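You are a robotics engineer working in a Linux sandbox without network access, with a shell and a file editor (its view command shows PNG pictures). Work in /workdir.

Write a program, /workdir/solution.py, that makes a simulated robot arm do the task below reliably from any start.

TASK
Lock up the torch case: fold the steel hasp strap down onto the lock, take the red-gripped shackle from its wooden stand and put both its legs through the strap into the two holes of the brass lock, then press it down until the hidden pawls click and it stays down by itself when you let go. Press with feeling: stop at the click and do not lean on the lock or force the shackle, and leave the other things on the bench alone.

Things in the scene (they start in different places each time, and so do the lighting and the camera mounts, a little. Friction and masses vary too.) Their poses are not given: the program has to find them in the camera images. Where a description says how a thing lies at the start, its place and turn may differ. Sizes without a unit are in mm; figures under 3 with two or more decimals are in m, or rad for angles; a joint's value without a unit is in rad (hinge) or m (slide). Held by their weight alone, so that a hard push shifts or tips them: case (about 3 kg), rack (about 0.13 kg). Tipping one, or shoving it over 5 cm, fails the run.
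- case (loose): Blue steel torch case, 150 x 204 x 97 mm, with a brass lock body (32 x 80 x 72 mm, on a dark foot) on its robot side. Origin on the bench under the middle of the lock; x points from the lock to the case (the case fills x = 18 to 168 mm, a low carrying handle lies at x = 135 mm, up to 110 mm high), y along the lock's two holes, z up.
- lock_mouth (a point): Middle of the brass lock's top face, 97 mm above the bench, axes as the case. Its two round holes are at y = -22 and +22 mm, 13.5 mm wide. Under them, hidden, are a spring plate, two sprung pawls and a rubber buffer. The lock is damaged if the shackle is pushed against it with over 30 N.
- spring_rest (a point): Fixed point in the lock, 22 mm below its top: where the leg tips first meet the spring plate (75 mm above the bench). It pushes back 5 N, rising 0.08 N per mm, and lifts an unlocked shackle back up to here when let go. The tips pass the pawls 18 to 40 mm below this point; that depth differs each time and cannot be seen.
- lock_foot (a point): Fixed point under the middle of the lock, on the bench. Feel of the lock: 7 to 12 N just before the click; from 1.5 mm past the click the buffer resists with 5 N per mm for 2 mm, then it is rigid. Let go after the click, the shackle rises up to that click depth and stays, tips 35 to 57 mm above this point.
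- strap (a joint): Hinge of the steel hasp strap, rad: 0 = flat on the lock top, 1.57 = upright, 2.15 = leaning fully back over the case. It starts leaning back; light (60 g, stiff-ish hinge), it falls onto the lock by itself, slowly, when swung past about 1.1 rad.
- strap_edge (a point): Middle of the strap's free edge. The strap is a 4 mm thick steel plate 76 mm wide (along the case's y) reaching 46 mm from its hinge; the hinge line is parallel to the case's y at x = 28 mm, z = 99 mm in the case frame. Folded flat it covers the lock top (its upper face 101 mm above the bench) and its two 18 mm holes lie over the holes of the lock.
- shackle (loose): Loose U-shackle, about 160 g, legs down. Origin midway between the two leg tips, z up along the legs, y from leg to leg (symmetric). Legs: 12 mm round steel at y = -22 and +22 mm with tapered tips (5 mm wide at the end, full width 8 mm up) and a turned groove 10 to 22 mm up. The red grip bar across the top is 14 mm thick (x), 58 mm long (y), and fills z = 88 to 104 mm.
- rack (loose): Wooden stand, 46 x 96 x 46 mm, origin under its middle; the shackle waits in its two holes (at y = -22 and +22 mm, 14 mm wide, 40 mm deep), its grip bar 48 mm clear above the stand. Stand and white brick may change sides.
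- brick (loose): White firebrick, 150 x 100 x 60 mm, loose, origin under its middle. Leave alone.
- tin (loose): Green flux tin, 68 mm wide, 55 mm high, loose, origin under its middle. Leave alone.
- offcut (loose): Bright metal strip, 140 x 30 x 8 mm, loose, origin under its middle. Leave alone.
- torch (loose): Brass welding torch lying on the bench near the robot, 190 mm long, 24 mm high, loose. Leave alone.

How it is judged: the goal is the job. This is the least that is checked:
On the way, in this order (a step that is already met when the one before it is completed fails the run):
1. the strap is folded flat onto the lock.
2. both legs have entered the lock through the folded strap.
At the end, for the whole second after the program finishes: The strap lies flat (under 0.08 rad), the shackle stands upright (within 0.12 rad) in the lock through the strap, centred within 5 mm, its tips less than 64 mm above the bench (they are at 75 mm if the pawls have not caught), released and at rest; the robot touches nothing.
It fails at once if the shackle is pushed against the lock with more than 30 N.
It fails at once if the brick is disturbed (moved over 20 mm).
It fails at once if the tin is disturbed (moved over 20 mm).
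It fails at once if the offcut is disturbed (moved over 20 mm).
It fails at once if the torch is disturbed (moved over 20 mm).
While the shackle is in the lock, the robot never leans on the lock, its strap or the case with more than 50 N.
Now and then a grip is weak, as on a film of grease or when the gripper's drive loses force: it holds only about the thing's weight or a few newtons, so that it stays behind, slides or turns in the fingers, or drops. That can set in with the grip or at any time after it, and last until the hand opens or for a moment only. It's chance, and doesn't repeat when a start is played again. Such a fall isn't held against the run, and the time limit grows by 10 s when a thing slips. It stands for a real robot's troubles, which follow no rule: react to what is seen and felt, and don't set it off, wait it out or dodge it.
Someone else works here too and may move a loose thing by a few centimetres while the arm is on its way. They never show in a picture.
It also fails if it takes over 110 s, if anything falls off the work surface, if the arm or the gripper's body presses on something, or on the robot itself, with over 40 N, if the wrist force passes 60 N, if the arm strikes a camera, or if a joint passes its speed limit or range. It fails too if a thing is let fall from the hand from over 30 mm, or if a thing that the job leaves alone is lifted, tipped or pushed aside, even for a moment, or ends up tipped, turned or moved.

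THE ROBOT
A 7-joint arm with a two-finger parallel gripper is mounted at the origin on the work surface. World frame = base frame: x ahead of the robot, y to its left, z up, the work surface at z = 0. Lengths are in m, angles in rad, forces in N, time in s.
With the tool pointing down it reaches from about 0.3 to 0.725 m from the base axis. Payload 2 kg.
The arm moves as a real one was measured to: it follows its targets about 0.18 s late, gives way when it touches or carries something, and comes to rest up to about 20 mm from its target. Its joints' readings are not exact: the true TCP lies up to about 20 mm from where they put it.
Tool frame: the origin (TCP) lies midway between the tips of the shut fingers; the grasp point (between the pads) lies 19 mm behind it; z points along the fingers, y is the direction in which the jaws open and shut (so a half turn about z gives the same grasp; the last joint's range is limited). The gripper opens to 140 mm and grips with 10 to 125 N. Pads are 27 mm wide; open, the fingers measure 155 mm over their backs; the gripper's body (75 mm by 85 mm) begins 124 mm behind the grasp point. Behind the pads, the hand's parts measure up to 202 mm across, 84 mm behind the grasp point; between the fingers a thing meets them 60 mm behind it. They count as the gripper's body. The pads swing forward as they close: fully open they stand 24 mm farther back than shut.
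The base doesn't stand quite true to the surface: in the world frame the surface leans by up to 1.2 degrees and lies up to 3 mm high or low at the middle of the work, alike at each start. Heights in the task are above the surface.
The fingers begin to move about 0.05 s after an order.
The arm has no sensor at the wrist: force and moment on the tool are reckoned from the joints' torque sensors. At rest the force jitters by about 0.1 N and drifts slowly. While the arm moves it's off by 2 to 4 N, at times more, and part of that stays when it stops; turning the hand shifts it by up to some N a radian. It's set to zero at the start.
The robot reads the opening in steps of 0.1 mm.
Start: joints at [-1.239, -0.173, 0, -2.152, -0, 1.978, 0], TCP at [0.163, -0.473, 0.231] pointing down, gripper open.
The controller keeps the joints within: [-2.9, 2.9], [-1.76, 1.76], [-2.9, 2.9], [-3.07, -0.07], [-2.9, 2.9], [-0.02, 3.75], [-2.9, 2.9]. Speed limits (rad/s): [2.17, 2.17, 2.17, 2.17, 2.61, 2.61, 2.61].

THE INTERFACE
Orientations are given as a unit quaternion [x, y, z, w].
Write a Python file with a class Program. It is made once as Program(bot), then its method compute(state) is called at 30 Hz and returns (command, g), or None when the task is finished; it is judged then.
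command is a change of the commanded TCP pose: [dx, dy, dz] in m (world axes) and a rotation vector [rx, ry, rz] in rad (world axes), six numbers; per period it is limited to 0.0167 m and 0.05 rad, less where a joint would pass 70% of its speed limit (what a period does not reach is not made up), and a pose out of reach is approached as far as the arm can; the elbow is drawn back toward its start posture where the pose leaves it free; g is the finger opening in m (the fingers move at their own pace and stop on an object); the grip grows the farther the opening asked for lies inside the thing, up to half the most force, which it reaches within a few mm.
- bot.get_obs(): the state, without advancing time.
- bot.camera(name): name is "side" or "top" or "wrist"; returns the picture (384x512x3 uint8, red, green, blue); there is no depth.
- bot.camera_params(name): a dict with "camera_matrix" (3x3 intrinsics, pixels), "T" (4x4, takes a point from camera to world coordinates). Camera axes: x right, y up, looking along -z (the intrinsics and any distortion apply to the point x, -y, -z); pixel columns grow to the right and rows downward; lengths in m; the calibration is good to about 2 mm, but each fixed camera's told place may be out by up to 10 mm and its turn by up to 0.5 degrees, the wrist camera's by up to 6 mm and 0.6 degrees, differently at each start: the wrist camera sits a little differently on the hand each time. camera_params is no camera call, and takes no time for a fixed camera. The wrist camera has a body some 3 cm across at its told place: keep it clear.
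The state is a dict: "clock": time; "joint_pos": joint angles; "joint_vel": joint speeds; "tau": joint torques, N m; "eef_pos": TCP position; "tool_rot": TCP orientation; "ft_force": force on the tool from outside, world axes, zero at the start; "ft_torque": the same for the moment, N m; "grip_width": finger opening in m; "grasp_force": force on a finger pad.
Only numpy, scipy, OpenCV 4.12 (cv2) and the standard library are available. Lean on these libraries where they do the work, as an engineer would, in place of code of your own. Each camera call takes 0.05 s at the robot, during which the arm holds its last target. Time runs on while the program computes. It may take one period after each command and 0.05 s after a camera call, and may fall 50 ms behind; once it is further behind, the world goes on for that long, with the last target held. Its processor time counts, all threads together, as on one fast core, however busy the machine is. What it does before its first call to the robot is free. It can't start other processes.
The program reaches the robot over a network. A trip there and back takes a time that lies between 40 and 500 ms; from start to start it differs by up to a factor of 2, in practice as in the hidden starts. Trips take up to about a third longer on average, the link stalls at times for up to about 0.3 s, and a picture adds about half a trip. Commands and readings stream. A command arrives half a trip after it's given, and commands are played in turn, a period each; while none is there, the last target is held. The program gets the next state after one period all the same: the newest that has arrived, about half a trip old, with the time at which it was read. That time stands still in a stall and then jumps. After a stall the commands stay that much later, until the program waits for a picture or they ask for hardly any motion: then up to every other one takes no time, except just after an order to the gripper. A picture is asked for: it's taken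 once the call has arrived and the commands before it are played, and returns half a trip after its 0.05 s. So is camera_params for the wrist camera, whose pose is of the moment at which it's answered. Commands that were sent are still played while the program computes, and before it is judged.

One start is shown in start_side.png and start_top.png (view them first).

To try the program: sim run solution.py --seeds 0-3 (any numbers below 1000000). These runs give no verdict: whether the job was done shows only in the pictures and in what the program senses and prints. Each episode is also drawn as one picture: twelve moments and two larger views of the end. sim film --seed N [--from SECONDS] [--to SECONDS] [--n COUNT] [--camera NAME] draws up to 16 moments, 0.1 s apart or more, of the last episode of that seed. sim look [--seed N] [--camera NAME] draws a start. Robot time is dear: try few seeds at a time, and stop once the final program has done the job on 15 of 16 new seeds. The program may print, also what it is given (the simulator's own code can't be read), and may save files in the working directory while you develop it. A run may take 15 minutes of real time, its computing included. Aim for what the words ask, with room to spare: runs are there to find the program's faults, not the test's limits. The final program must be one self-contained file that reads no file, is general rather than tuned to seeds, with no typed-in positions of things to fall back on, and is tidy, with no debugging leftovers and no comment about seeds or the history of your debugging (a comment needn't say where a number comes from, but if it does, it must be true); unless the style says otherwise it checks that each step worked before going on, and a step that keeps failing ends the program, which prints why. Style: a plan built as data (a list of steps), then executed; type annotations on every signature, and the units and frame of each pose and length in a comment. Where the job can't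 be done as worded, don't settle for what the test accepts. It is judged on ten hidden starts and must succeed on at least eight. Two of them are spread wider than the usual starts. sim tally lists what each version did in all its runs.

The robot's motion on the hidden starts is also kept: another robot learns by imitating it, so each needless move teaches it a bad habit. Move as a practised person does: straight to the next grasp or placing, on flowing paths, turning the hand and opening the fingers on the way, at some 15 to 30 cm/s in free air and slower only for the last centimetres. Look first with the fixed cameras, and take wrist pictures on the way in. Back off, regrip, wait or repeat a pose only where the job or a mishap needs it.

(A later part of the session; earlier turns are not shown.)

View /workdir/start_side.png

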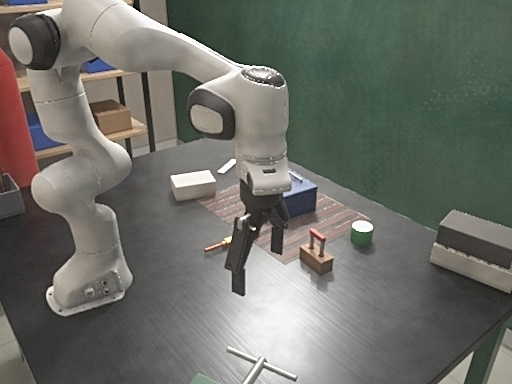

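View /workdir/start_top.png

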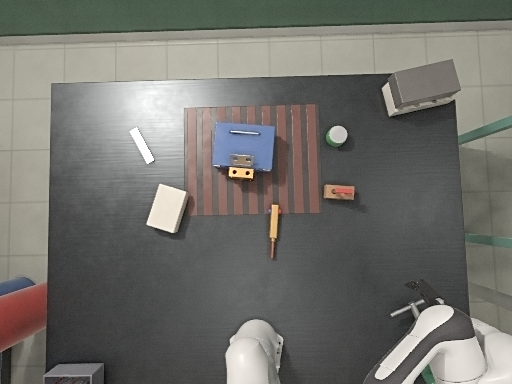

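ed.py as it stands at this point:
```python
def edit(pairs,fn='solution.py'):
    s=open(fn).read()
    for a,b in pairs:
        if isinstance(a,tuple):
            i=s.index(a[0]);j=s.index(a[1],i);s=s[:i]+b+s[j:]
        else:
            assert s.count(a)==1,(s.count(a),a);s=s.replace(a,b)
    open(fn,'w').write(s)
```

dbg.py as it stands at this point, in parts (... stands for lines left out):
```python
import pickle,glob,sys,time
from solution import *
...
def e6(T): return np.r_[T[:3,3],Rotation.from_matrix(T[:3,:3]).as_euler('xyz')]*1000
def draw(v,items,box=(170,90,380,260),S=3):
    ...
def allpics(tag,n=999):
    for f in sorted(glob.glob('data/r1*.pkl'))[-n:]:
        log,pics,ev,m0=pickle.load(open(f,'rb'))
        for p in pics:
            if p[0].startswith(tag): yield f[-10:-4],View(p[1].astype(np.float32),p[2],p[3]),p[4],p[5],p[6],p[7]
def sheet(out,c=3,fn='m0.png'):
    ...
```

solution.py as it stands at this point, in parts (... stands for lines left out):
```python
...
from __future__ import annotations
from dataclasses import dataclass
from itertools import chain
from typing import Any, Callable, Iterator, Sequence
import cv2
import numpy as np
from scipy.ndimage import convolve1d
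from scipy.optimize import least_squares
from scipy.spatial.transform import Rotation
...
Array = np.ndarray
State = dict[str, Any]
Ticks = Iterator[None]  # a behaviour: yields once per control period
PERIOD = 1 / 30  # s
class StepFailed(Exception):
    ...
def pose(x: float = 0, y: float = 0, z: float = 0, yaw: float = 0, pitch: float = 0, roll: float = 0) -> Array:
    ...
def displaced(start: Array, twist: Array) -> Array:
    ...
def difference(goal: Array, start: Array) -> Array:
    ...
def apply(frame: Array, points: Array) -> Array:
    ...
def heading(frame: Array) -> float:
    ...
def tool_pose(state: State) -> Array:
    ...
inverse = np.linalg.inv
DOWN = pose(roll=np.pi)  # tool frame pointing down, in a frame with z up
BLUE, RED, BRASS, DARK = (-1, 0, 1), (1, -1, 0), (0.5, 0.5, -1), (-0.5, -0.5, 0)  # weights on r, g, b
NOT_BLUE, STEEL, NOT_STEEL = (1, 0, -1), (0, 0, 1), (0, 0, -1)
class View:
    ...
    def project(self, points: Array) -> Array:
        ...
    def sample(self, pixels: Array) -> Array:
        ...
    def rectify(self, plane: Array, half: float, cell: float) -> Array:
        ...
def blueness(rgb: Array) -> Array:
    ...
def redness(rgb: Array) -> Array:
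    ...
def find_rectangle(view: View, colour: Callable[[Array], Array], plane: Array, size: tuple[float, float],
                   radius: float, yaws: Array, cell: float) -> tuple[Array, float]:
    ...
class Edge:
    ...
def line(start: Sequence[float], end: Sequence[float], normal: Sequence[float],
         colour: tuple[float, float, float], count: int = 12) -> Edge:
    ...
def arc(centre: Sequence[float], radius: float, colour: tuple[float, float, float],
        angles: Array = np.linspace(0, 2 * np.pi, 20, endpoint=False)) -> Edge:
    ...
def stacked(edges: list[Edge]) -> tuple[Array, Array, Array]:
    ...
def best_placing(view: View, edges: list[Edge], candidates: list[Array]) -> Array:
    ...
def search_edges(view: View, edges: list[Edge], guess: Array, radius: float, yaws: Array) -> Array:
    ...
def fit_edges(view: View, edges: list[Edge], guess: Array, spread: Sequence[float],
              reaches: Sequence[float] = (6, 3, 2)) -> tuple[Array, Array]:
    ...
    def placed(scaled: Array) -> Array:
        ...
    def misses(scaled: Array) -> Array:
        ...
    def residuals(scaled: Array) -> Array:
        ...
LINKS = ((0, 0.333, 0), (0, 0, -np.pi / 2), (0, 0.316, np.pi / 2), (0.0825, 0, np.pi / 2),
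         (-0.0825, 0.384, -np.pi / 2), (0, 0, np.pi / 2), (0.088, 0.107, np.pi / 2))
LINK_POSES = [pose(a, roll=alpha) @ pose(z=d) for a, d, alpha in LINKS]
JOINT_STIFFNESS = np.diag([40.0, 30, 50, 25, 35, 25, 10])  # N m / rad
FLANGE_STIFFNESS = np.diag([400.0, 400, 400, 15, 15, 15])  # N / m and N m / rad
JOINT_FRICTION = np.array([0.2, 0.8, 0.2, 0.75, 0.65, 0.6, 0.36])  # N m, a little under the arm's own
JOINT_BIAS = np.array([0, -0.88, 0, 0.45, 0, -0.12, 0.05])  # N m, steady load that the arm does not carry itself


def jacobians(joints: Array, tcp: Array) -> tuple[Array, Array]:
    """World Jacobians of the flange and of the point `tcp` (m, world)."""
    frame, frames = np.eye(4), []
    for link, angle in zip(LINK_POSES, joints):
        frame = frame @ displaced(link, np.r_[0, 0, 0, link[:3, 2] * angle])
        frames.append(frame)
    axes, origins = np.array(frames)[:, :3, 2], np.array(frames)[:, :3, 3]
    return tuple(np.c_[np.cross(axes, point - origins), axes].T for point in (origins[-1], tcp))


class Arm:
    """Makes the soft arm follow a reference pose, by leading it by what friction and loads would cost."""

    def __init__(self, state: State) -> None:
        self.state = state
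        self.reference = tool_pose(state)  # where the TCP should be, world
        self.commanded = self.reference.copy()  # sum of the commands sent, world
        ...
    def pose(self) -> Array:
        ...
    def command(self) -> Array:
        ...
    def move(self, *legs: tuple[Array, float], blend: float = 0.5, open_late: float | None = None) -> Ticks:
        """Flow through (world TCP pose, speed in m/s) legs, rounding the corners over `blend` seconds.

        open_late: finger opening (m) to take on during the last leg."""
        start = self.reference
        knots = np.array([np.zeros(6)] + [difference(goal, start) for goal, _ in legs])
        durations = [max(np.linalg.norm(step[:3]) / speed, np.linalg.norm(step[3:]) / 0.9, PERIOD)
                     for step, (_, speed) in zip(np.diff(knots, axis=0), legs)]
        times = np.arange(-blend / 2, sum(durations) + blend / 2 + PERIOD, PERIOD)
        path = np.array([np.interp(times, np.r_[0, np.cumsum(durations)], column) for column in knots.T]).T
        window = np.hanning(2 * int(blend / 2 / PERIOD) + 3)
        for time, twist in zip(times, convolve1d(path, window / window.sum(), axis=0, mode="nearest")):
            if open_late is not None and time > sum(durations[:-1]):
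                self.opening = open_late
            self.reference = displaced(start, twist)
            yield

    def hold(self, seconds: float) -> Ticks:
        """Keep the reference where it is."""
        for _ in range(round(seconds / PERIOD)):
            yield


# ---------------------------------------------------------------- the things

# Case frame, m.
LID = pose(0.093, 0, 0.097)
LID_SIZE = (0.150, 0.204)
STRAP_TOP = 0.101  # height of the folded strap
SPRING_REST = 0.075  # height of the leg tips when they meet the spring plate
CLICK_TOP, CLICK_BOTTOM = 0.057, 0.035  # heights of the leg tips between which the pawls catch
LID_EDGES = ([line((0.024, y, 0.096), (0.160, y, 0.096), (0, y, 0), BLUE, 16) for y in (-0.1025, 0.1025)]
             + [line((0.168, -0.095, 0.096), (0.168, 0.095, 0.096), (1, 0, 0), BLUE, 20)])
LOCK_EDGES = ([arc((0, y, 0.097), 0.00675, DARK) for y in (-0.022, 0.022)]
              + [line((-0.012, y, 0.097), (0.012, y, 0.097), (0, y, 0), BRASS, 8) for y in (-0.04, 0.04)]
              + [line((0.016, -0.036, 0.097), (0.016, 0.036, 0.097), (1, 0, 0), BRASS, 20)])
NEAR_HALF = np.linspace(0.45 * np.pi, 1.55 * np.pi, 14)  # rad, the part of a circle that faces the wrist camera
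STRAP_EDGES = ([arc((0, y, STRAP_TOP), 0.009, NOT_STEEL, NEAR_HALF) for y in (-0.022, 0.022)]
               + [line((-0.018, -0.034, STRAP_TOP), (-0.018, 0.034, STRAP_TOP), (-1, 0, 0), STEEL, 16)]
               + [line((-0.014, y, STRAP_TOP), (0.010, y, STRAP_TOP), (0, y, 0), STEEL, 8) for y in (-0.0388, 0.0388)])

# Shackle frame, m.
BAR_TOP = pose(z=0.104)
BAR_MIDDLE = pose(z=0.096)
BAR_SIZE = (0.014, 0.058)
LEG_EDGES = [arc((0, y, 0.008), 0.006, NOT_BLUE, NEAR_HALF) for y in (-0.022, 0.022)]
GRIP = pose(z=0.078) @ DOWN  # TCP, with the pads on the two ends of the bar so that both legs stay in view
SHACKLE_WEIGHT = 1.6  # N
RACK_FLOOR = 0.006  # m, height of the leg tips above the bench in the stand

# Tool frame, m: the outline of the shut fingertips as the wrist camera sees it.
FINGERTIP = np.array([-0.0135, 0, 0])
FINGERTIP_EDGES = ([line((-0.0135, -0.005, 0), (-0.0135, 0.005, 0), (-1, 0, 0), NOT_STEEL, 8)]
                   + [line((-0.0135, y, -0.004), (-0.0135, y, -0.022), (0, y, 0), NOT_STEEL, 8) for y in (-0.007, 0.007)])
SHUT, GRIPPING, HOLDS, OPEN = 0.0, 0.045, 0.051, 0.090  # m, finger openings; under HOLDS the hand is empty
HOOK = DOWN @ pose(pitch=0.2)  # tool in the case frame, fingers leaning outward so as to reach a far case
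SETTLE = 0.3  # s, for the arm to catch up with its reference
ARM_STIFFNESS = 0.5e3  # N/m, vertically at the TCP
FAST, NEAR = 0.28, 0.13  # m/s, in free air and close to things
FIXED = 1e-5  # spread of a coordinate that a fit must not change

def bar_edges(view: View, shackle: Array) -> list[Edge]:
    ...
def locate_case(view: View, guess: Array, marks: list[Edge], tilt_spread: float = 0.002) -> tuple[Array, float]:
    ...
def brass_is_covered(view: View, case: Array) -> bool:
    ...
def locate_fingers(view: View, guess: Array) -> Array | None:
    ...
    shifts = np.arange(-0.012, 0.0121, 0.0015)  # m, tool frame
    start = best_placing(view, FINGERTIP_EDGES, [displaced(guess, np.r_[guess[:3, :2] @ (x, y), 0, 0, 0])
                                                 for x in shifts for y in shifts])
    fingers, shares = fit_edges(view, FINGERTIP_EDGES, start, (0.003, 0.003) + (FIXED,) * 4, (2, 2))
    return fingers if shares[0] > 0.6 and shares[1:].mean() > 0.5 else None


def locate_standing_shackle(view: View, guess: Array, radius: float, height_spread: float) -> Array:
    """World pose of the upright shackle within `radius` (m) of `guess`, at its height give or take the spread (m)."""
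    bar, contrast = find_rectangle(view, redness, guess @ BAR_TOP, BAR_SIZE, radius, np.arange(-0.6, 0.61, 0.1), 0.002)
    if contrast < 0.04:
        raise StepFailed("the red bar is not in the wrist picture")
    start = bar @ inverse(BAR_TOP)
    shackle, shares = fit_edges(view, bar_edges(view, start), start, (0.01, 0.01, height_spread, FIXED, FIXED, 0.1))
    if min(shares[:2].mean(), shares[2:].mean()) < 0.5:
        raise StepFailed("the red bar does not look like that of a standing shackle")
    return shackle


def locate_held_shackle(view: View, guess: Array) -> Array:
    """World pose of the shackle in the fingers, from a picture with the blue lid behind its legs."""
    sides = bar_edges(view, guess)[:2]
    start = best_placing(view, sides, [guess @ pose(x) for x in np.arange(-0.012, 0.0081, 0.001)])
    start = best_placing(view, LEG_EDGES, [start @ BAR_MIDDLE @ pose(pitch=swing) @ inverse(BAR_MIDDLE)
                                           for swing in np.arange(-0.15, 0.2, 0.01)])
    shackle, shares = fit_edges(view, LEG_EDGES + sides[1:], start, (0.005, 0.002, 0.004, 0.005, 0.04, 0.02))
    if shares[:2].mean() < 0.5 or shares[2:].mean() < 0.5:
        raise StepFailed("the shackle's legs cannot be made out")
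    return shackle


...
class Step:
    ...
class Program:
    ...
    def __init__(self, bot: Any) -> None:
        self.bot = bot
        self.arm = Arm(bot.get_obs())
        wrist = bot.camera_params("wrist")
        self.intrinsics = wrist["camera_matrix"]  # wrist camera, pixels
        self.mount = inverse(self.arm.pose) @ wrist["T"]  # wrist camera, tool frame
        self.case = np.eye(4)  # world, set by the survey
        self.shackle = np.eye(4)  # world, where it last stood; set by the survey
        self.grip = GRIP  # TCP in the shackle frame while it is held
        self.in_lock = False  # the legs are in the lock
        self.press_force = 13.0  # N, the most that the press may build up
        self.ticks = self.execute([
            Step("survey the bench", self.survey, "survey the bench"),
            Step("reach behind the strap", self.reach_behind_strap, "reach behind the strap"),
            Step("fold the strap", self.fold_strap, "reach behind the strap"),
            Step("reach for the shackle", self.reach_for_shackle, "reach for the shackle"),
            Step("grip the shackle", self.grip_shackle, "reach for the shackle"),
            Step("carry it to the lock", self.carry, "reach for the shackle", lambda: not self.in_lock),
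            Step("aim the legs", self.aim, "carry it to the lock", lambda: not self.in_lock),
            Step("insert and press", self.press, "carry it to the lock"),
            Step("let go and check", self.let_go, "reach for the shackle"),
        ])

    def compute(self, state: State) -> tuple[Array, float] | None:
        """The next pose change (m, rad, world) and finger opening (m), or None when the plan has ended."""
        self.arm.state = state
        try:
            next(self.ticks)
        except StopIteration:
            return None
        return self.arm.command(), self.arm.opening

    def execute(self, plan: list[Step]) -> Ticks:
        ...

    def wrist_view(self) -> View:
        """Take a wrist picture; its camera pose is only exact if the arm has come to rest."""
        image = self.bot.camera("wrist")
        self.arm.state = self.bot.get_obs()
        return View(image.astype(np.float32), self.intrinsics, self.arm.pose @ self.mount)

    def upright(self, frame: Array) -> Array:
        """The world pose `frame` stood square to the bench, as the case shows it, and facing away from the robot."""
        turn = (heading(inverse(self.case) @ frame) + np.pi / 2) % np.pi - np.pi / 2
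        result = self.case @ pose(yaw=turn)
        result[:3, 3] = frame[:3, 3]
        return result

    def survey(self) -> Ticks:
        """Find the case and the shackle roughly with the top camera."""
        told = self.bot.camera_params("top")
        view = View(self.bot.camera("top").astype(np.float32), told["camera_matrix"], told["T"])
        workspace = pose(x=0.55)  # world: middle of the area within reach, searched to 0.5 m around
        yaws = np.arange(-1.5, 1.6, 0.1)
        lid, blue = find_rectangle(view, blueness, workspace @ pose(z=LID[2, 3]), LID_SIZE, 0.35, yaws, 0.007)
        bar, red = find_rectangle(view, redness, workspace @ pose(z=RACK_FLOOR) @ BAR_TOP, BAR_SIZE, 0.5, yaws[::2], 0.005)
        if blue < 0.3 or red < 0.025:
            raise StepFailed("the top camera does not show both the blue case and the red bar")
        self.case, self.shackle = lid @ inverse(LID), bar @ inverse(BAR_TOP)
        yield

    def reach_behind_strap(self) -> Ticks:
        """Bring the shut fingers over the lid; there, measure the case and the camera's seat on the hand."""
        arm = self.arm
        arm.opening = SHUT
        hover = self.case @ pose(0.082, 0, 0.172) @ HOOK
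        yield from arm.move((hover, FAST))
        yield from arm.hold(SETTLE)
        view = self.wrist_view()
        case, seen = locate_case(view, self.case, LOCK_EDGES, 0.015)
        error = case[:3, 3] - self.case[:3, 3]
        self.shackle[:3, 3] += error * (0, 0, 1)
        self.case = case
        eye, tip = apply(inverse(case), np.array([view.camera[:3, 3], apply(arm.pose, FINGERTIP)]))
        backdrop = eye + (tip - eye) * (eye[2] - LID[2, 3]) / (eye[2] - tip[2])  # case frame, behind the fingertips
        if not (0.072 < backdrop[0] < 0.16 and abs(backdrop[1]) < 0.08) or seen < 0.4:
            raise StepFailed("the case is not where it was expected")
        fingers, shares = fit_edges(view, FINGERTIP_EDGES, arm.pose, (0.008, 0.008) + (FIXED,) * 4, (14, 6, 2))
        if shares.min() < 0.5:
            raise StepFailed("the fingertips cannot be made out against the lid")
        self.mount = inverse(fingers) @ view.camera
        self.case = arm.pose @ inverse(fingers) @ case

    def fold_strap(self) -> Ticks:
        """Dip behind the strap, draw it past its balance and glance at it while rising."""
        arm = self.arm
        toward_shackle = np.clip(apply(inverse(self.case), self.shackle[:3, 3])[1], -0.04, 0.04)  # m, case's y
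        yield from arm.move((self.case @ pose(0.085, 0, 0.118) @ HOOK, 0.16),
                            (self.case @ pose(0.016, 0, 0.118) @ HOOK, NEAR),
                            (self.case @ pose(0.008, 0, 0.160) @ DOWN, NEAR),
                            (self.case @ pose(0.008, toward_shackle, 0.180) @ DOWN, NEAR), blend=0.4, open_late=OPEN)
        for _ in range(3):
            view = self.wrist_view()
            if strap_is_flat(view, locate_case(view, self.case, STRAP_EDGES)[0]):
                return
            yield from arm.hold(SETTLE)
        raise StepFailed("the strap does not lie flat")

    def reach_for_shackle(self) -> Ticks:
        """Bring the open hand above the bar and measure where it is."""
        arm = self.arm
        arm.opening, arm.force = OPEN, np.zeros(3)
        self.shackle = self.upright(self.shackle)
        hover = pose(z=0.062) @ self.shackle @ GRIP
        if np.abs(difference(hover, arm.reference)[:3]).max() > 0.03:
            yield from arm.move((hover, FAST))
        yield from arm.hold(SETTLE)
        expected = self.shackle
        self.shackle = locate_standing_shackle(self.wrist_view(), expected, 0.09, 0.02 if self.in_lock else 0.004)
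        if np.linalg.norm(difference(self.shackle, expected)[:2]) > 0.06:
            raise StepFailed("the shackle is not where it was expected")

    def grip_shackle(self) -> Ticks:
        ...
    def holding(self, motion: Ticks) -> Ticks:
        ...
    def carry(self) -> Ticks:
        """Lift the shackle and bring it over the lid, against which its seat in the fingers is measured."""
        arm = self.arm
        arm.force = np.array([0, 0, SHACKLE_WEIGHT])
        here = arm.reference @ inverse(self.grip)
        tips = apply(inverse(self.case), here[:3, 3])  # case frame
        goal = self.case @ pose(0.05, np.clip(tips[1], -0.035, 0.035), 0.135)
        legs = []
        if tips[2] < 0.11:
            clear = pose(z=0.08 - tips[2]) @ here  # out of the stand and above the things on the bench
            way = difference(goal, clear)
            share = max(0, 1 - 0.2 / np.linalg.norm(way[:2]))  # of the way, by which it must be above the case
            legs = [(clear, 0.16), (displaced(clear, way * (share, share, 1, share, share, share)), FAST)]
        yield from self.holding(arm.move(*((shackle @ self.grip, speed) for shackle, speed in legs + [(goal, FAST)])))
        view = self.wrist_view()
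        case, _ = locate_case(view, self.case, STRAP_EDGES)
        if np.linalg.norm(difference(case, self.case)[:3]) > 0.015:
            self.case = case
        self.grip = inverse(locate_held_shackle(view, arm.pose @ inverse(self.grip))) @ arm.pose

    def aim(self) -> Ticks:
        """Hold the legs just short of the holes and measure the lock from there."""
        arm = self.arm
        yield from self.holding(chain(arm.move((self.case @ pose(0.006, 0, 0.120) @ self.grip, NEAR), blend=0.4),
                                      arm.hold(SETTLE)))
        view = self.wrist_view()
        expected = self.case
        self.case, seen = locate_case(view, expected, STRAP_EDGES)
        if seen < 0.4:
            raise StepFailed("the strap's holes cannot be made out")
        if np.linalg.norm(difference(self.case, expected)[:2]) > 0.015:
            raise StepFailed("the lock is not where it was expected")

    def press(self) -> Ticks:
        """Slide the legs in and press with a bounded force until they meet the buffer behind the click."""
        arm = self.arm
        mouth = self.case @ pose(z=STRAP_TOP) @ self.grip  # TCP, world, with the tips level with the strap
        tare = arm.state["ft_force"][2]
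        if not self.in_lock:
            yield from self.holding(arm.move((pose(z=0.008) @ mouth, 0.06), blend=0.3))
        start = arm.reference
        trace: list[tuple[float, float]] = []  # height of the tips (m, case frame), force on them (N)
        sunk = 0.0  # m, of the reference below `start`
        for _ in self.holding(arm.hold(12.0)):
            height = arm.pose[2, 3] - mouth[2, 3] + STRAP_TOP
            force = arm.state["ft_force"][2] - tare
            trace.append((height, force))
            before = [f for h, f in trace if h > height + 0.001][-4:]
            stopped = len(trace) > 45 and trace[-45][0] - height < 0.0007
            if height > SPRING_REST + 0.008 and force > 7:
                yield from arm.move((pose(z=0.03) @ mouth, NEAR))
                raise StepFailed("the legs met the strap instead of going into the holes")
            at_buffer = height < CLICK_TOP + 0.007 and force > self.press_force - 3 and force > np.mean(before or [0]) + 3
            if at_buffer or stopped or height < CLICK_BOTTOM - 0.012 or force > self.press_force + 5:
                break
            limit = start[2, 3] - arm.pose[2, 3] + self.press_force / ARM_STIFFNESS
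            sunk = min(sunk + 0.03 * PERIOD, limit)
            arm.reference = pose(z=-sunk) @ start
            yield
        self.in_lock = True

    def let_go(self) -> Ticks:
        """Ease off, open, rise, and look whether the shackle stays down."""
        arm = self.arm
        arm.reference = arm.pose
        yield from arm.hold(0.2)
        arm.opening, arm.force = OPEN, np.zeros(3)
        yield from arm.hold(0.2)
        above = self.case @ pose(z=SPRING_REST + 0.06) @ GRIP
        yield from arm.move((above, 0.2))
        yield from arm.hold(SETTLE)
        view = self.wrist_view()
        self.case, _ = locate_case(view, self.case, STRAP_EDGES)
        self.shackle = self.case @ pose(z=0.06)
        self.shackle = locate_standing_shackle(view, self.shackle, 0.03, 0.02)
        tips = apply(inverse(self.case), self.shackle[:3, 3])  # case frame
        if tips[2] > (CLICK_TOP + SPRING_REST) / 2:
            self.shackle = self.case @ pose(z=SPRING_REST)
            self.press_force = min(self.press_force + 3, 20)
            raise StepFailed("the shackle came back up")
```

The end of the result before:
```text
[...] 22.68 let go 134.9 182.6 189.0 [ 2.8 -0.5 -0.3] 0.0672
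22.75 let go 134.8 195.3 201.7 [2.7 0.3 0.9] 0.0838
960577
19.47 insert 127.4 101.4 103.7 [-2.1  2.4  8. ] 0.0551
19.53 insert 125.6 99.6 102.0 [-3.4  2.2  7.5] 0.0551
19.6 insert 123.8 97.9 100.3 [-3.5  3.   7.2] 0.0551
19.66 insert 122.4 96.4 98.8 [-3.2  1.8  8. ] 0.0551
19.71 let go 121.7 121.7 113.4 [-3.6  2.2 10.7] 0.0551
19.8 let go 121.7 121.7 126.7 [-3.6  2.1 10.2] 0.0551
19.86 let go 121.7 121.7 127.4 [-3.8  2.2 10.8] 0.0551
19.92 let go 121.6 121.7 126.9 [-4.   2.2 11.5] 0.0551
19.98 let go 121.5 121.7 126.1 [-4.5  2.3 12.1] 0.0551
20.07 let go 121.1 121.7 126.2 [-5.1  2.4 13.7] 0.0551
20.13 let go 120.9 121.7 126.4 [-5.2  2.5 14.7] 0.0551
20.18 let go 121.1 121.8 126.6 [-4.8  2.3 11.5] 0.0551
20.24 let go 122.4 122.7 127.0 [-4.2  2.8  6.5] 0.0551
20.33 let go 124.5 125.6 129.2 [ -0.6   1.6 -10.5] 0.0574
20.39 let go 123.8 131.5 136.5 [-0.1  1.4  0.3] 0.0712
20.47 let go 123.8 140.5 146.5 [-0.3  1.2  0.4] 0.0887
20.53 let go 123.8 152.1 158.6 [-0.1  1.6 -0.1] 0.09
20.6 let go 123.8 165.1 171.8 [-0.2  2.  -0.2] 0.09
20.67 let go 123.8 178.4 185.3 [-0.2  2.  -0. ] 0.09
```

```bash
cd /workdir; python3 - <<'E'
from ed import edit
edit([
('pose(0.082, 0, 0.172)','pose(0.078, 0, 0.172)'),
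(('        eye, tip = apply(','    def fold_strap'),'''        if seen < 0.4:
            raise StepFailed("the lock cannot be made out")
        self.case = case
        eye, tip = apply(inverse(case), np.array([view.camera[:3, 3], apply(arm.pose, FINGERTIP)]))
        backdrop = eye + (tip - eye) * (eye[2] - LID[2, 3]) / (eye[2] - tip[2])  # case frame, behind the fingertips
        over_lid = 0.078 < backdrop[0] < 0.16 and abs(backdrop[1]) < 0.08
        fingers = locate_fingers(view, arm.pose) if over_lid else None
        if fingers is None:
            raise StepFailed("the fingertips cannot be made out against the lid")
        self.mount = inverse(fingers) @ view.camera
        self.case = arm.pose @ inverse(fingers) @ case

'''),
('''        error = case[:3, 3] - self.case[:3, 3]
        self.shackle[:3, 3] += error * (0, 0, 1)
        self.case = case
''',''),
('''        self.case = case
        eye, tip''','''        self.shackle[2, 3] += case[2, 3] - self.case[2, 3]
        self.case = case
        eye, tip'''),
('''            if strap_is_flat(view, locate_case(view, self.case, STRAP_EDGES)[0]):
''','''            case, seen = locate_case(view, self.case, STRAP_EDGES)
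            if seen > 0.66 and brass_is_covered(view, case):
'''),
(('        trace: list','        self.in_lock = True'),'''        trace: dict[float, tuple[float, float]] = {}  # by time (s): height of the tips (m, case frame), force (N)
        sunk = 0.0  # m, of the reference below `start`
        for _ in self.holding(arm.hold(12.0)):
            now, force = arm.state["clock"], arm.state["ft_force"][2] - tare
            height = arm.pose[2, 3] - mouth[2, 3] + STRAP_TOP
            trace[now] = height, force
            before = [f for h, f in trace.values() if h > height + 0.001][-4:]  # forces up to the last millimetre
            stuck = now - min(t for t, (h, _) in trace.items() if h <= height + 0.001)  # s, spent in that millimetre
            if height > SPRING_REST + 0.008 and (force > 9 or stuck > 1.5):
                yield from arm.move((pose(z=0.03) @ mouth, NEAR))
                raise StepFailed("the legs met the strap instead of going into the holes")
            at_buffer = height < CLICK_TOP + 0.007 and stuck > 0.06 and force > np.mean(before or [0]) + 3
            if at_buffer or stuck > 1.8 or height < CLICK_BOTTOM - 0.012 or force > self.press_force + 6:
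                break
            limit = start[2, 3] - arm.pose[2, 3] + self.press_force / ARM_STIFFNESS
            sunk = min(sunk + 0.03 * PERIOD, limit)
            arm.reference = pose(z=-sunk) @ start
            yield
'''),
('''        arm.reference = arm.pose
        yield from arm.hold(0.2)
        arm.opening, arm.force = OPEN, np.zeros(3)
        yield from arm.hold(0.2)
''','''        arm.force = np.zeros(3)
        yield from arm.move((pose(z=-0.005) @ arm.pose, 0.2), blend=0.1)
        arm.opening = OPEN
        yield from arm.hold(0.2)
'''),
('self.press_force = 13.0','self.press_force = 14.0'),
])
E
cat > exp_tail.py <<'E'

class Program(Program):
    def execute(s,plan):
        def exp():
            a=s.arm; a.force=np.array([0,0,1.6]); here=a.reference.copy()
            up=pose(z=.06)@here
            tilt=pose(-.03,.09*-np.sign(here[1,3]),.02)@here@pose(z=-.018)@pose(pitch=.8)@pose(z=.018)
            yield from a.move((up,.15),(pose(z=.04)@tilt,.2),(pose(z=.02)@tilt,.2)); yield from a.hold(.7); s.wrist_view()
            for k,o in enumerate(np.r_[np.arange(.052,.057,.0005),np.arange(.057,.060,.0001)]):
                a.opening=o; yield from a.hold(.3)
                st=a.state;print(round(o*1000,1),round(st['grip_width']*1000,1),round(st['grasp_force'],2),st['ft_force'].round(1),st['ft_torque'].round(3))
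                if k>9 and k%3==0: s.wrist_view()
                if k>9 and st['grasp_force']<.05: break
            a.opening=OPEN
            yield from a.move((pose(z=.1)@pose(*tilt[:3,3])@DOWN,.2)); yield from a.hold(.5); s.wrist_view()
        return super().execute(plan[:5]+[Step('exp',exp,'exp')])
E
cat solution.py dev_tail.py exp_tail.py > dev.py; sim run dev.py --seeds 7-7; cat > pics.py <<'E'
from dbg import *
k=int(sys.argv[1]);log,pics,ev,m0=pickle.load(open(sorted(glob.glob('data/r1*.pkl'))[-k],'rb'))
sheet([cv2.putText(p[1][...,::-1].copy(),p[0],(5,20),0,.7,(0,255,0),2) for p in pics[int(sys.argv[2]):]],4)
E
python3 pics.py 1 2
```

View /workdir/m0.png

```text
seed 7: ran (30.04 s, 0.24 s of it while the program computed)
  peaks (forces smoothed over 0.04 s; joint_speed as a share of its limit): {'wrist_N': 5.77, 'joint_speed': 0.68}
  printed:
    4.9 s: 'reach behind the strap' failed: the fingertips cannot be made out against the lid
    52.0 54.8 65.0 [-2.1  0.1 -2.6] [-0.662  1.92   0.154]
    52.5 54.8 65.01 [-2.1  0.1 -2.6] [-0.662  1.924  0.164]
    53.0 54.8 65.01 [-2.   0.  -2.6] [-0.669  1.921  0.152]
    53.5 54.8 65.01 [-2.1  0.1 -2.7] [-0.664  1.917  0.16 ]
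    54.0 54.8 65.0 [-2.1 -0.  -2.6] [-0.657  1.909  0.159]
    54.5 54.8 65.01 [-2.2  0.  -2.6] [-0.661  1.919  0.159]
    55.0 55.1 60.71 [-2.1  0.  -2.5] [-0.666  1.917  0.15 ]
    55.5 55.5 52.14 [-2.  -0.  -2.7] [-0.671  1.924  0.143]
    56.0 55.9 43.54 [-2.   0.  -2.8] [-0.68   1.924  0.144]
    56.5 56.3 34.9 [-2.   0.  -2.9] [-0.68   1.942  0.145]
    57.0 56.7 26.22 [-2.   0.1 -2.8] [-0.676  1.926  0.159]
    57.0 57.1 17.5 [-2.   0.  -2.8] [-0.676  1.935  0.143]
    57.1 57.1 17.5 [-2.  -0.  -2.8] [-0.672  1.928  0.143]
    57.2 57.3 15.75 [-2.1 -0.  -2.8] [-0.676  1.931  0.148]
    57.3 57.3 14.0 [-1.9  0.1 -2.8] [-0.677  1.924  0.133]
    57.4 57.4 12.25 [-2.   0.1 -2.7] [-0.675  1.93   0.152]
    57.5 57.5 10.49 [-1.9  0.1 -2.7] [-0.677  1.924  0.144]
    57.6 57.5 8.74 [-1.9  0.1 -2.8] [-0.68   1.925  0.139]
    57.7 57.7 6.98 [-1.9 -0.  -2.9] [-0.686  1.934  0.137]
    57.8 57.7 5.22 [-1.9  0.  -3. ] [-0.692  1.943  0.142]
    57.9 57.8 3.46 [-1.9  0.  -2.9] [-0.687  1.932  0.138]
    58.0 58.0 1.61 [-2.  -0.1 -2.9] [-0.686  1.955  0.13 ]
    58.1 58.0 0.0 [-1.9  0.  -0.8] [-0.529  1.529  0.14 ]
    28.5 s: the case is locked.
    /workdir/data/r1799218234781.pkl
seed 7 drawn, picture: /workdir/pics/film_16_7.png
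1 run
```

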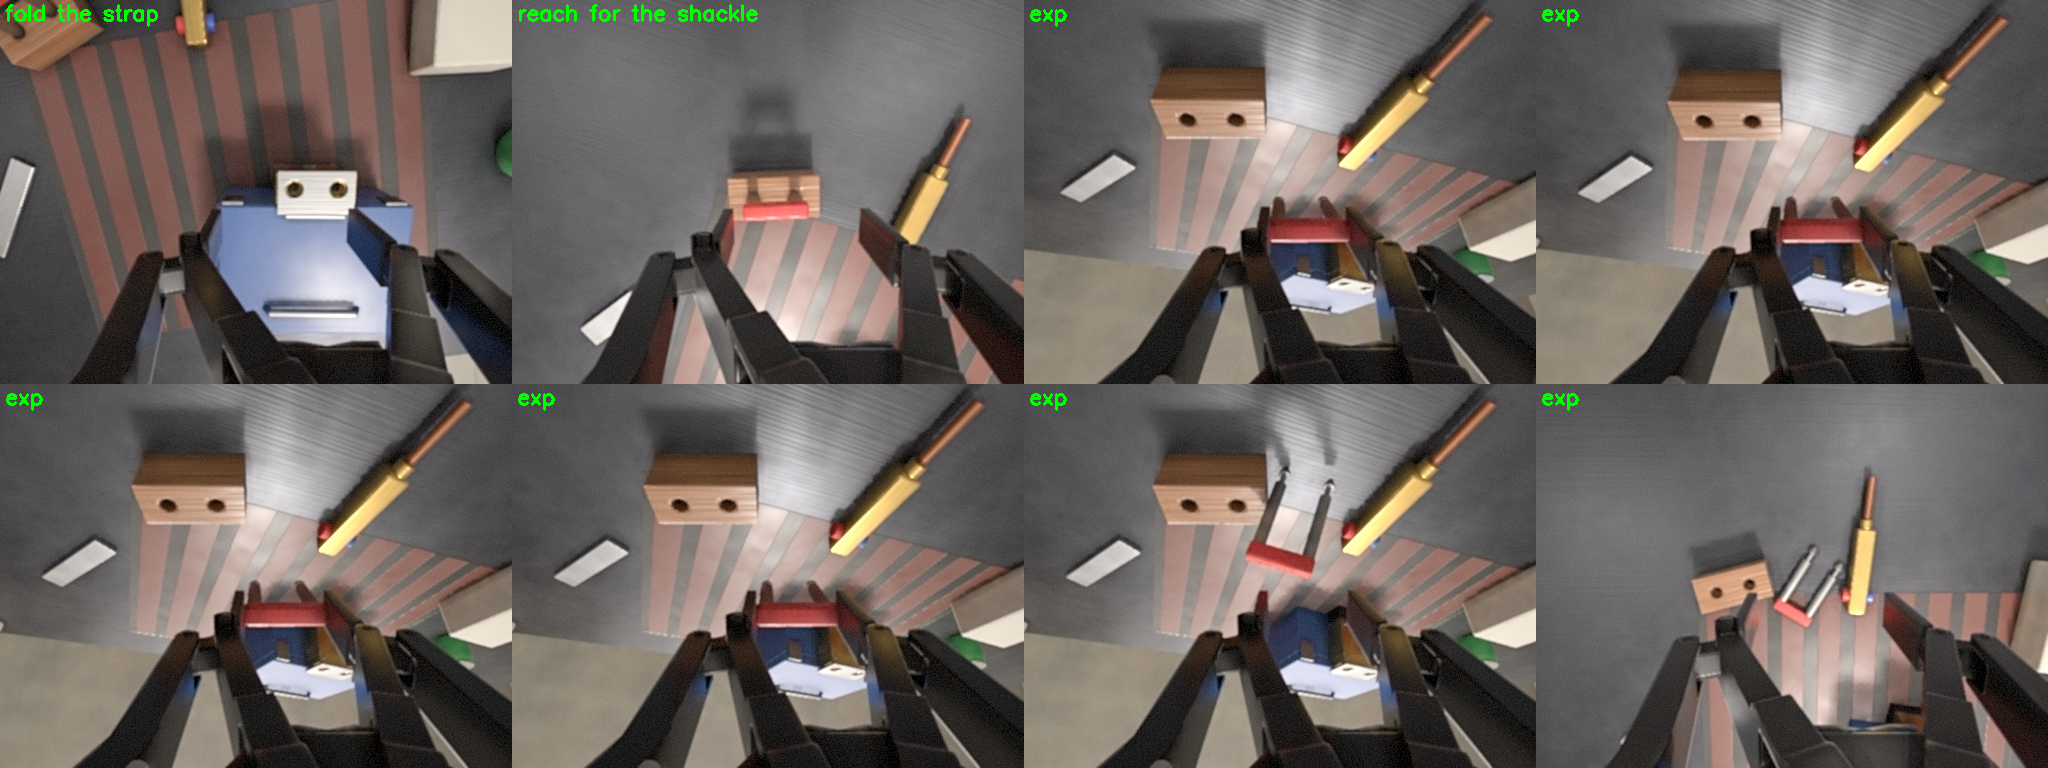

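```bash
cd /workdir; python3 - <<'E'
from ed import edit
edit([
(('        start = self.reference\n        knots','        durations ='),'''        knots = np.array([hand_coordinates(tcp) for tcp in [self.reference] + [goal for goal, _ in legs]])
'''),
('for time, twist in zip(','for time, point in zip('),
('self.reference = displaced(start, twist)','self.reference = pose(*point) @ DOWN'),
(('class Arm:','class Arm:'),'''def hand_coordinates(tcp: Array) -> Array:
    """Position (m) and z-y-x angles (rad) from pointing down of a world TCP pose; the yaw is one the wrist can turn to."""
    yaw, pitch, roll = Rotation.from_matrix((tcp @ DOWN)[:3, :3]).as_euler("ZYX")
    bearing = np.arctan2(tcp[1, 3], tcp[0, 3])
    turn = (yaw - bearing + np.pi) % (2 * np.pi) - np.pi
    return np.r_[tcp[:3, 3], bearing + np.clip(turn, -WRIST_RANGE, WRIST_RANGE), pitch, roll]


'''),
("\n\n\ndef jacobians","\nWRIST_RANGE = 2.7  # rad, how far the hand may be turned from facing away from the base\n\n\ndef jacobians"),
("SHACKLE_WEIGHT =","TIP_GRIP = pose(z=0.085) @ DOWN  # TCP, for a bar that lies on a surface and so is held at the fingertips\nSHACKLE_WEIGHT ="),
("SHUT, GRIPPING, HOLDS, OPEN = 0.0, 0.045, 0.051, 0.090  # m, finger openings; under HOLDS the hand is empty",
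 """SHUT, OPEN, WIDE = 0.0, 0.088, 0.14  # m, finger openings
FIRM, LIGHT = 0.045, 0.0577  # m, openings asked for on the bar: full grip, and some 7 N, in which it can swivel
EMPTY = 0.051  # m, the fingers close farther than this only if the bar is gone"""),
(('def locate_standing_shackle','def locate_held'),'''def locate_bar(view: View, guess: Array, radius: float, height_spread: float, yaw_range: float = 0.6) -> Array:
    """World pose of an upright shackle whose bar is the one in the picture.

    It is within `radius` (m) and `yaw_range` (rad) of the world pose `guess`, at its height give or take the spread (m)."""
    yaws = np.arange(-yaw_range, yaw_range + 0.01, 0.1)
    bar, contrast = find_rectangle(view, redness, guess @ BAR_TOP, BAR_SIZE, radius, yaws, 0.002)
    if contrast < 0.04:
        raise StepFailed("the red bar is not in the wrist picture")
    start = bar @ inverse(BAR_TOP)
    shackle, shares = fit_edges(view, bar_edges(view, start), start, (0.01, 0.01, height_spread, FIXED, FIXED, 0.1))
    if min(shares[:2].mean(), shares[2:].mean()) < 0.4:
        raise StepFailed("the red bar's outline cannot be made out")
    return shackle


def facing_legs(view: View, shackle: Array) -> Array:
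    """The upright world pose `shackle` of a fallen shackle's bar, turned so that its x points along the legs."""
    def legs_contrast(frame: Array) -> float:
        strips = [np.array([[(x, leg + y, 0.096) for y in np.linspace(-0.01, 0.01, 21)] for x in np.linspace(0.015, 0.07, 20)])
                  for leg in (-0.022, 0.022)]
        return min(np.median(view.sample(view.project(apply(frame, strip)))[..., 1], axis=0).std() for strip in strips)

    return max(shackle, shackle @ pose(yaw=np.pi), key=legs_contrast)


'''),
(('        self.shackle = np.eye(4)','    def compute'),'''        self.shackle = np.eye(4)  # world, where it was last known to be; if fallen, an upright one with the same bar
        self.grip = GRIP  # TCP in the shackle frame while it is held
        self.held = self.in_lock = self.fallen = self.lost = False  # what is known of the shackle
        self.press_force = 14.0  # N, the most that the press may build up
        reach, search = "reach behind the strap", "search for the shackle"
        self.ticks = self.execute([
            Step("survey the bench", self.survey, "survey the bench"),
            Step(reach, self.reach_behind_strap, reach, tries=4),
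            Step("fold the strap", self.fold_strap, reach),
            Step(search, self.search, search, lambda: self.lost),
            Step("reach for the shackle", self.reach_for_shackle, search, lambda: not self.held),
            Step("grip the shackle", self.grip_shackle, search, lambda: not self.held, tries=4),
            Step("swing the legs down", self.swing_down, search, lambda: self.fallen),
            Step("carry it to the lock", self.carry, search, lambda: not self.in_lock, tries=4),
            Step("aim the legs", self.aim, search, lambda: not self.in_lock),
            Step("insert and press", self.press, search, tries=4),
            Step("let go and check", self.let_go, search, tries=4),
        ])

'''),
(('    def upright(','    def survey'),'''    def upright(self, frame: Array) -> Array:
        """The world pose `frame` stood square to the bench, as the case shows it, and facing the case's way."""
        turn = (heading(inverse(self.case) @ frame) + np.pi / 2) % np.pi - np.pi / 2
        result = self.case @ pose(yaw=turn)
        result[:3, 3] = frame[:3, 3]
        return result

'''),
('pose(0.078, 0, 0.172)','pose(0.090, 0, 0.172)'),
('0.078 < backdrop','0.076 < backdrop'),
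(('    def reach_for_shackle','    def carry'),'''    def search(self) -> Ticks:
        """Look down on where the shackle went missing, and tell whether it stands or has fallen."""
        arm = self.arm
        arm.opening = WIDE
        bench = self.case[2, 3]  # m, world
        x, y = self.shackle[:2, 3]
        lookout = pose(x, y, bench + 0.26, np.arctan2(y, x)) @ DOWN
        yield from arm.move((pose(z=max(0, bench + 0.21 - arm.reference[2, 3])) @ arm.reference, 0.2), (lookout, FAST))
        yield from arm.hold(SETTLE)
        view = self.wrist_view()
        bar, _ = max((find_rectangle(view, redness, pose(x, y, bench + top), BAR_SIZE, 0.22, np.arange(-1.5, 1.6, 0.15), 0.003)
                      for top in (0.014, 0.06, 0.11, 0.17)), key=lambda found: found[1])
        seen = locate_bar(view, bar @ inverse(BAR_TOP), 0.01, 0.03) @ BAR_TOP
        ahead, aside, _ = apply(inverse(self.case), seen[:3, 3])  # case frame
        top = seen[2, 3] - bench  # m, of the bar above the bench
        on_case = top > 0.06 and -0.02 < ahead < 0.17 and abs(aside) < 0.1
        self.in_lock = top > 0.13 and np.hypot(ahead, aside) < 0.015
        self.fallen = not self.in_lock and (on_case or top < 0.085)
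        self.shackle = seen @ inverse(BAR_TOP)
        if self.fallen:
            if on_case or top < 0.035:  # flat on the lid or the bench: slide along the line of sight to that height
                sight = seen[:3, 3] - view.camera[:3, 3]
                self.shackle[:3, 3] += sight / sight[2] * (on_case * LID[2, 3] + BAR_SIZE[0] - top)
            self.shackle = facing_legs(view, self.shackle)
        self.lost = False

    def reach_for_shackle(self) -> Ticks:
        """Bring the open hand above the bar and measure where it is."""
        arm = self.arm
        arm.opening = OPEN
        expected = self.shackle if self.fallen else self.upright(self.shackle)
        hover = pose(z=0.062) @ expected @ pose(0.01) @ GRIP
        way = difference(hover, arm.reference)
        if np.abs(way[:3]).max() > 0.02 or abs(way[5]) > 0.2:
            overhead = pose(z=max(0, -way[2])) @ hover
            yield from arm.move(*([(overhead, FAST)] if self.fallen else []), (hover, FAST))
        yield from arm.hold(SETTLE)
        self.lost = True
        self.shackle = locate_bar(self.wrist_view(), expected, 0.08, 0.02 if self.in_lock else 0.004)
        self.lost = False
        if np.linalg.norm(difference(self.shackle, expected)[:2]) > 0.06:
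            raise StepFailed("the shackle is not where it was expected")

    def grip_shackle(self) -> Ticks:
        """Go down around the bar and close on its ends."""
        arm = self.arm
        self.grip = TIP_GRIP if self.fallen else GRIP
        grasp = self.shackle @ self.grip
        tare = arm.state["ft_force"][2]
        try:
            for _ in chain(arm.move((pose(z=0.042) @ grasp, NEAR), (grasp, 0.1), blend=0.4), arm.hold(0.2)):
                if arm.state["ft_force"][2] - tare > 8:
                    raise StepFailed("a finger came down on something")
                yield
            arm.opening = FIRM
            for _ in arm.hold(1.5):
                if arm.state["grasp_force"] > 20 or arm.state["grip_width"] < EMPTY:
                    break
                yield
            if not EMPTY < arm.state["grip_width"] < BAR_SIZE[1] + 0.005:
                raise StepFailed("the fingers did not close on the ends of the bar")
            if arm.state["grasp_force"] <= 20:
                raise StepFailed("the grip is weak")
        except StepFailed:
            arm.opening = OPEN
            yield from chain(arm.hold(0.2), arm.move((pose(z=0.062) @ grasp, NEAR)))
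            raise
        self.held, arm.force = True, np.array([0, 0, SHACKLE_WEIGHT])

    def holding(self, motion: Ticks) -> Ticks:
        """Play `motion` for as long as the shackle is between the fingers."""
        arm = self.arm
        for _ in motion:
            if arm.state["grip_width"] < EMPTY:
                slipped = arm.pose @ inverse(self.grip)  # world, where it would be
                self.lost = self.fallen or np.linalg.norm(difference(slipped, self.shackle)[:3]) > 0.045
                if self.lost:
                    self.shackle = slipped
                self.held, arm.force = False, np.zeros(3)
                raise StepFailed("the shackle has slipped out of the fingers")
            yield

    def swing_down(self) -> Ticks:
        """Turn a shackle that was picked up lying: in a light grip, roll its legs down the front of the lock."""
        arm = self.arm
        path = [self.case @ pose(x, 0, z, pitch=tilt) @ inverse(BAR_MIDDLE) @ self.grip  # x, z: bar, case frame
                for x, z, tilt in ((-0.13, 0.16, 0.2), (-0.125, 0.10, 0.4), (-0.085, 0.135, 0.35),
                                   (-0.05, 0.152, 0.15), (-0.023, 0.158, 0), (-0.04, 0.165, 0))]
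        lifted = pose(z=path[0][2, 3] - arm.reference[2, 3]) @ arm.reference
        yield from self.holding(arm.move((lifted, 0.2), (path[0], FAST), (path[1], NEAR)))
        arm.opening = LIGHT
        yield from self.holding(chain(arm.move(*((tcp, 0.06) for tcp in path[2:5])), arm.hold(SETTLE)))
        arm.opening = FIRM
        yield from self.holding(arm.move((path[5], NEAR), blend=0.2))
        self.fallen = False

'''),
('''        arm.force = np.array([0, 0, SHACKLE_WEIGHT])
        here =''','''        here ='''),
("clear = pose(z=0.08 - tips[2]) @ here","clear = pose(z=max(0, 0.08 - tips[2])) @ here"),
('''        arm.opening = OPEN
        yield from arm.hold(0.2)
        above''','''        arm.opening, self.held = OPEN, False
        yield from arm.hold(0.2)
        above'''),
(('        self.shackle = self.case @ pose(z=0.06)','        tips = apply(inverse(self.case), self.shackle'),'''        self.shackle, self.lost = self.case @ pose(z=0.06), True
        self.shackle = locate_bar(view, self.shackle, 0.02, 0.02)
'''),
('''        if tips[2] > (CLICK_TOP''','''        if np.linalg.norm(tips[:2]) > 0.008 or tips[2] < CLICK_BOTTOM - 0.018:
            raise StepFailed("the shackle does not stand in the lock")
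        self.lost = False
        if tips[2] > (CLICK_TOP'''),
])
E
cat > inj_tail.py <<'E'

class Program(Program):
    """fault injection: (step, delay, opening, duration)"""
    def compute(s,st):
        r=super().compute(st)
        tag,delay,op,dur=FAULT
        if r is not None and s.tag==tag and not hasattr(s,'n'): s.n=0
        if r is not None and hasattr(s,'n'):
            s.n+=1
            if delay<s.n/30<delay+dur and r[1]==FIRM: return r[0],op
        return r
E
mk(){ (cat solution.py dev_tail.py inj_tail.py; echo "FAULT=$1") > dev.py; }
mk "('carry it to the lock',1.2,.062,.2)"; sim run dev.py --seeds 8-9 | grep -v drawn; python3 pics.py 1 2; cp m0.png m1.png; python3 pics.py 2 2
```

View /workdir/m0.png

View /workdir/m1.png

```text
seed 8: ran (31.57 s, 0.21 s of it while the program computed)
  peaks (forces smoothed over 0.04 s; joint_speed as a share of its limit): {'wrist_N': 25.45, 'joint_speed': 0.5}; upsets: ['case was moved 16 mm at 3.3 s']
  printed:
    12.6 s: 'carry it to the lock' failed: the shackle has slipped out of the fingers
    21.1 s: 'grip the shackle' failed: a finger came down on something
    24.1 s: 'grip the shackle' failed: a finger came down on something
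    27.0 s: 'grip the shackle' failed: a finger came down on something
    30.0 s: 'grip the shackle' failed: a finger came down on something
    Giving up: 'grip the shackle' failed 4 times.
    /workdir/data/r1799218507462.pkl
seed 9: ran (39.03 s, 0.35 s of it while the program computed)
  peaks (forces smoothed over 0.04 s; joint_speed as a share of its limit): {'wrist_N': 15.78, 'joint_speed': 0.4}; upsets: ['case was moved 22 mm at 3.6 s']
  printed:
    14.5 s: 'carry it to the lock' failed: the shackle has slipped out of the fingers
    37.5 s: the case is locked.
    /workdir/data/r1799218534647.pkl
2 run
```

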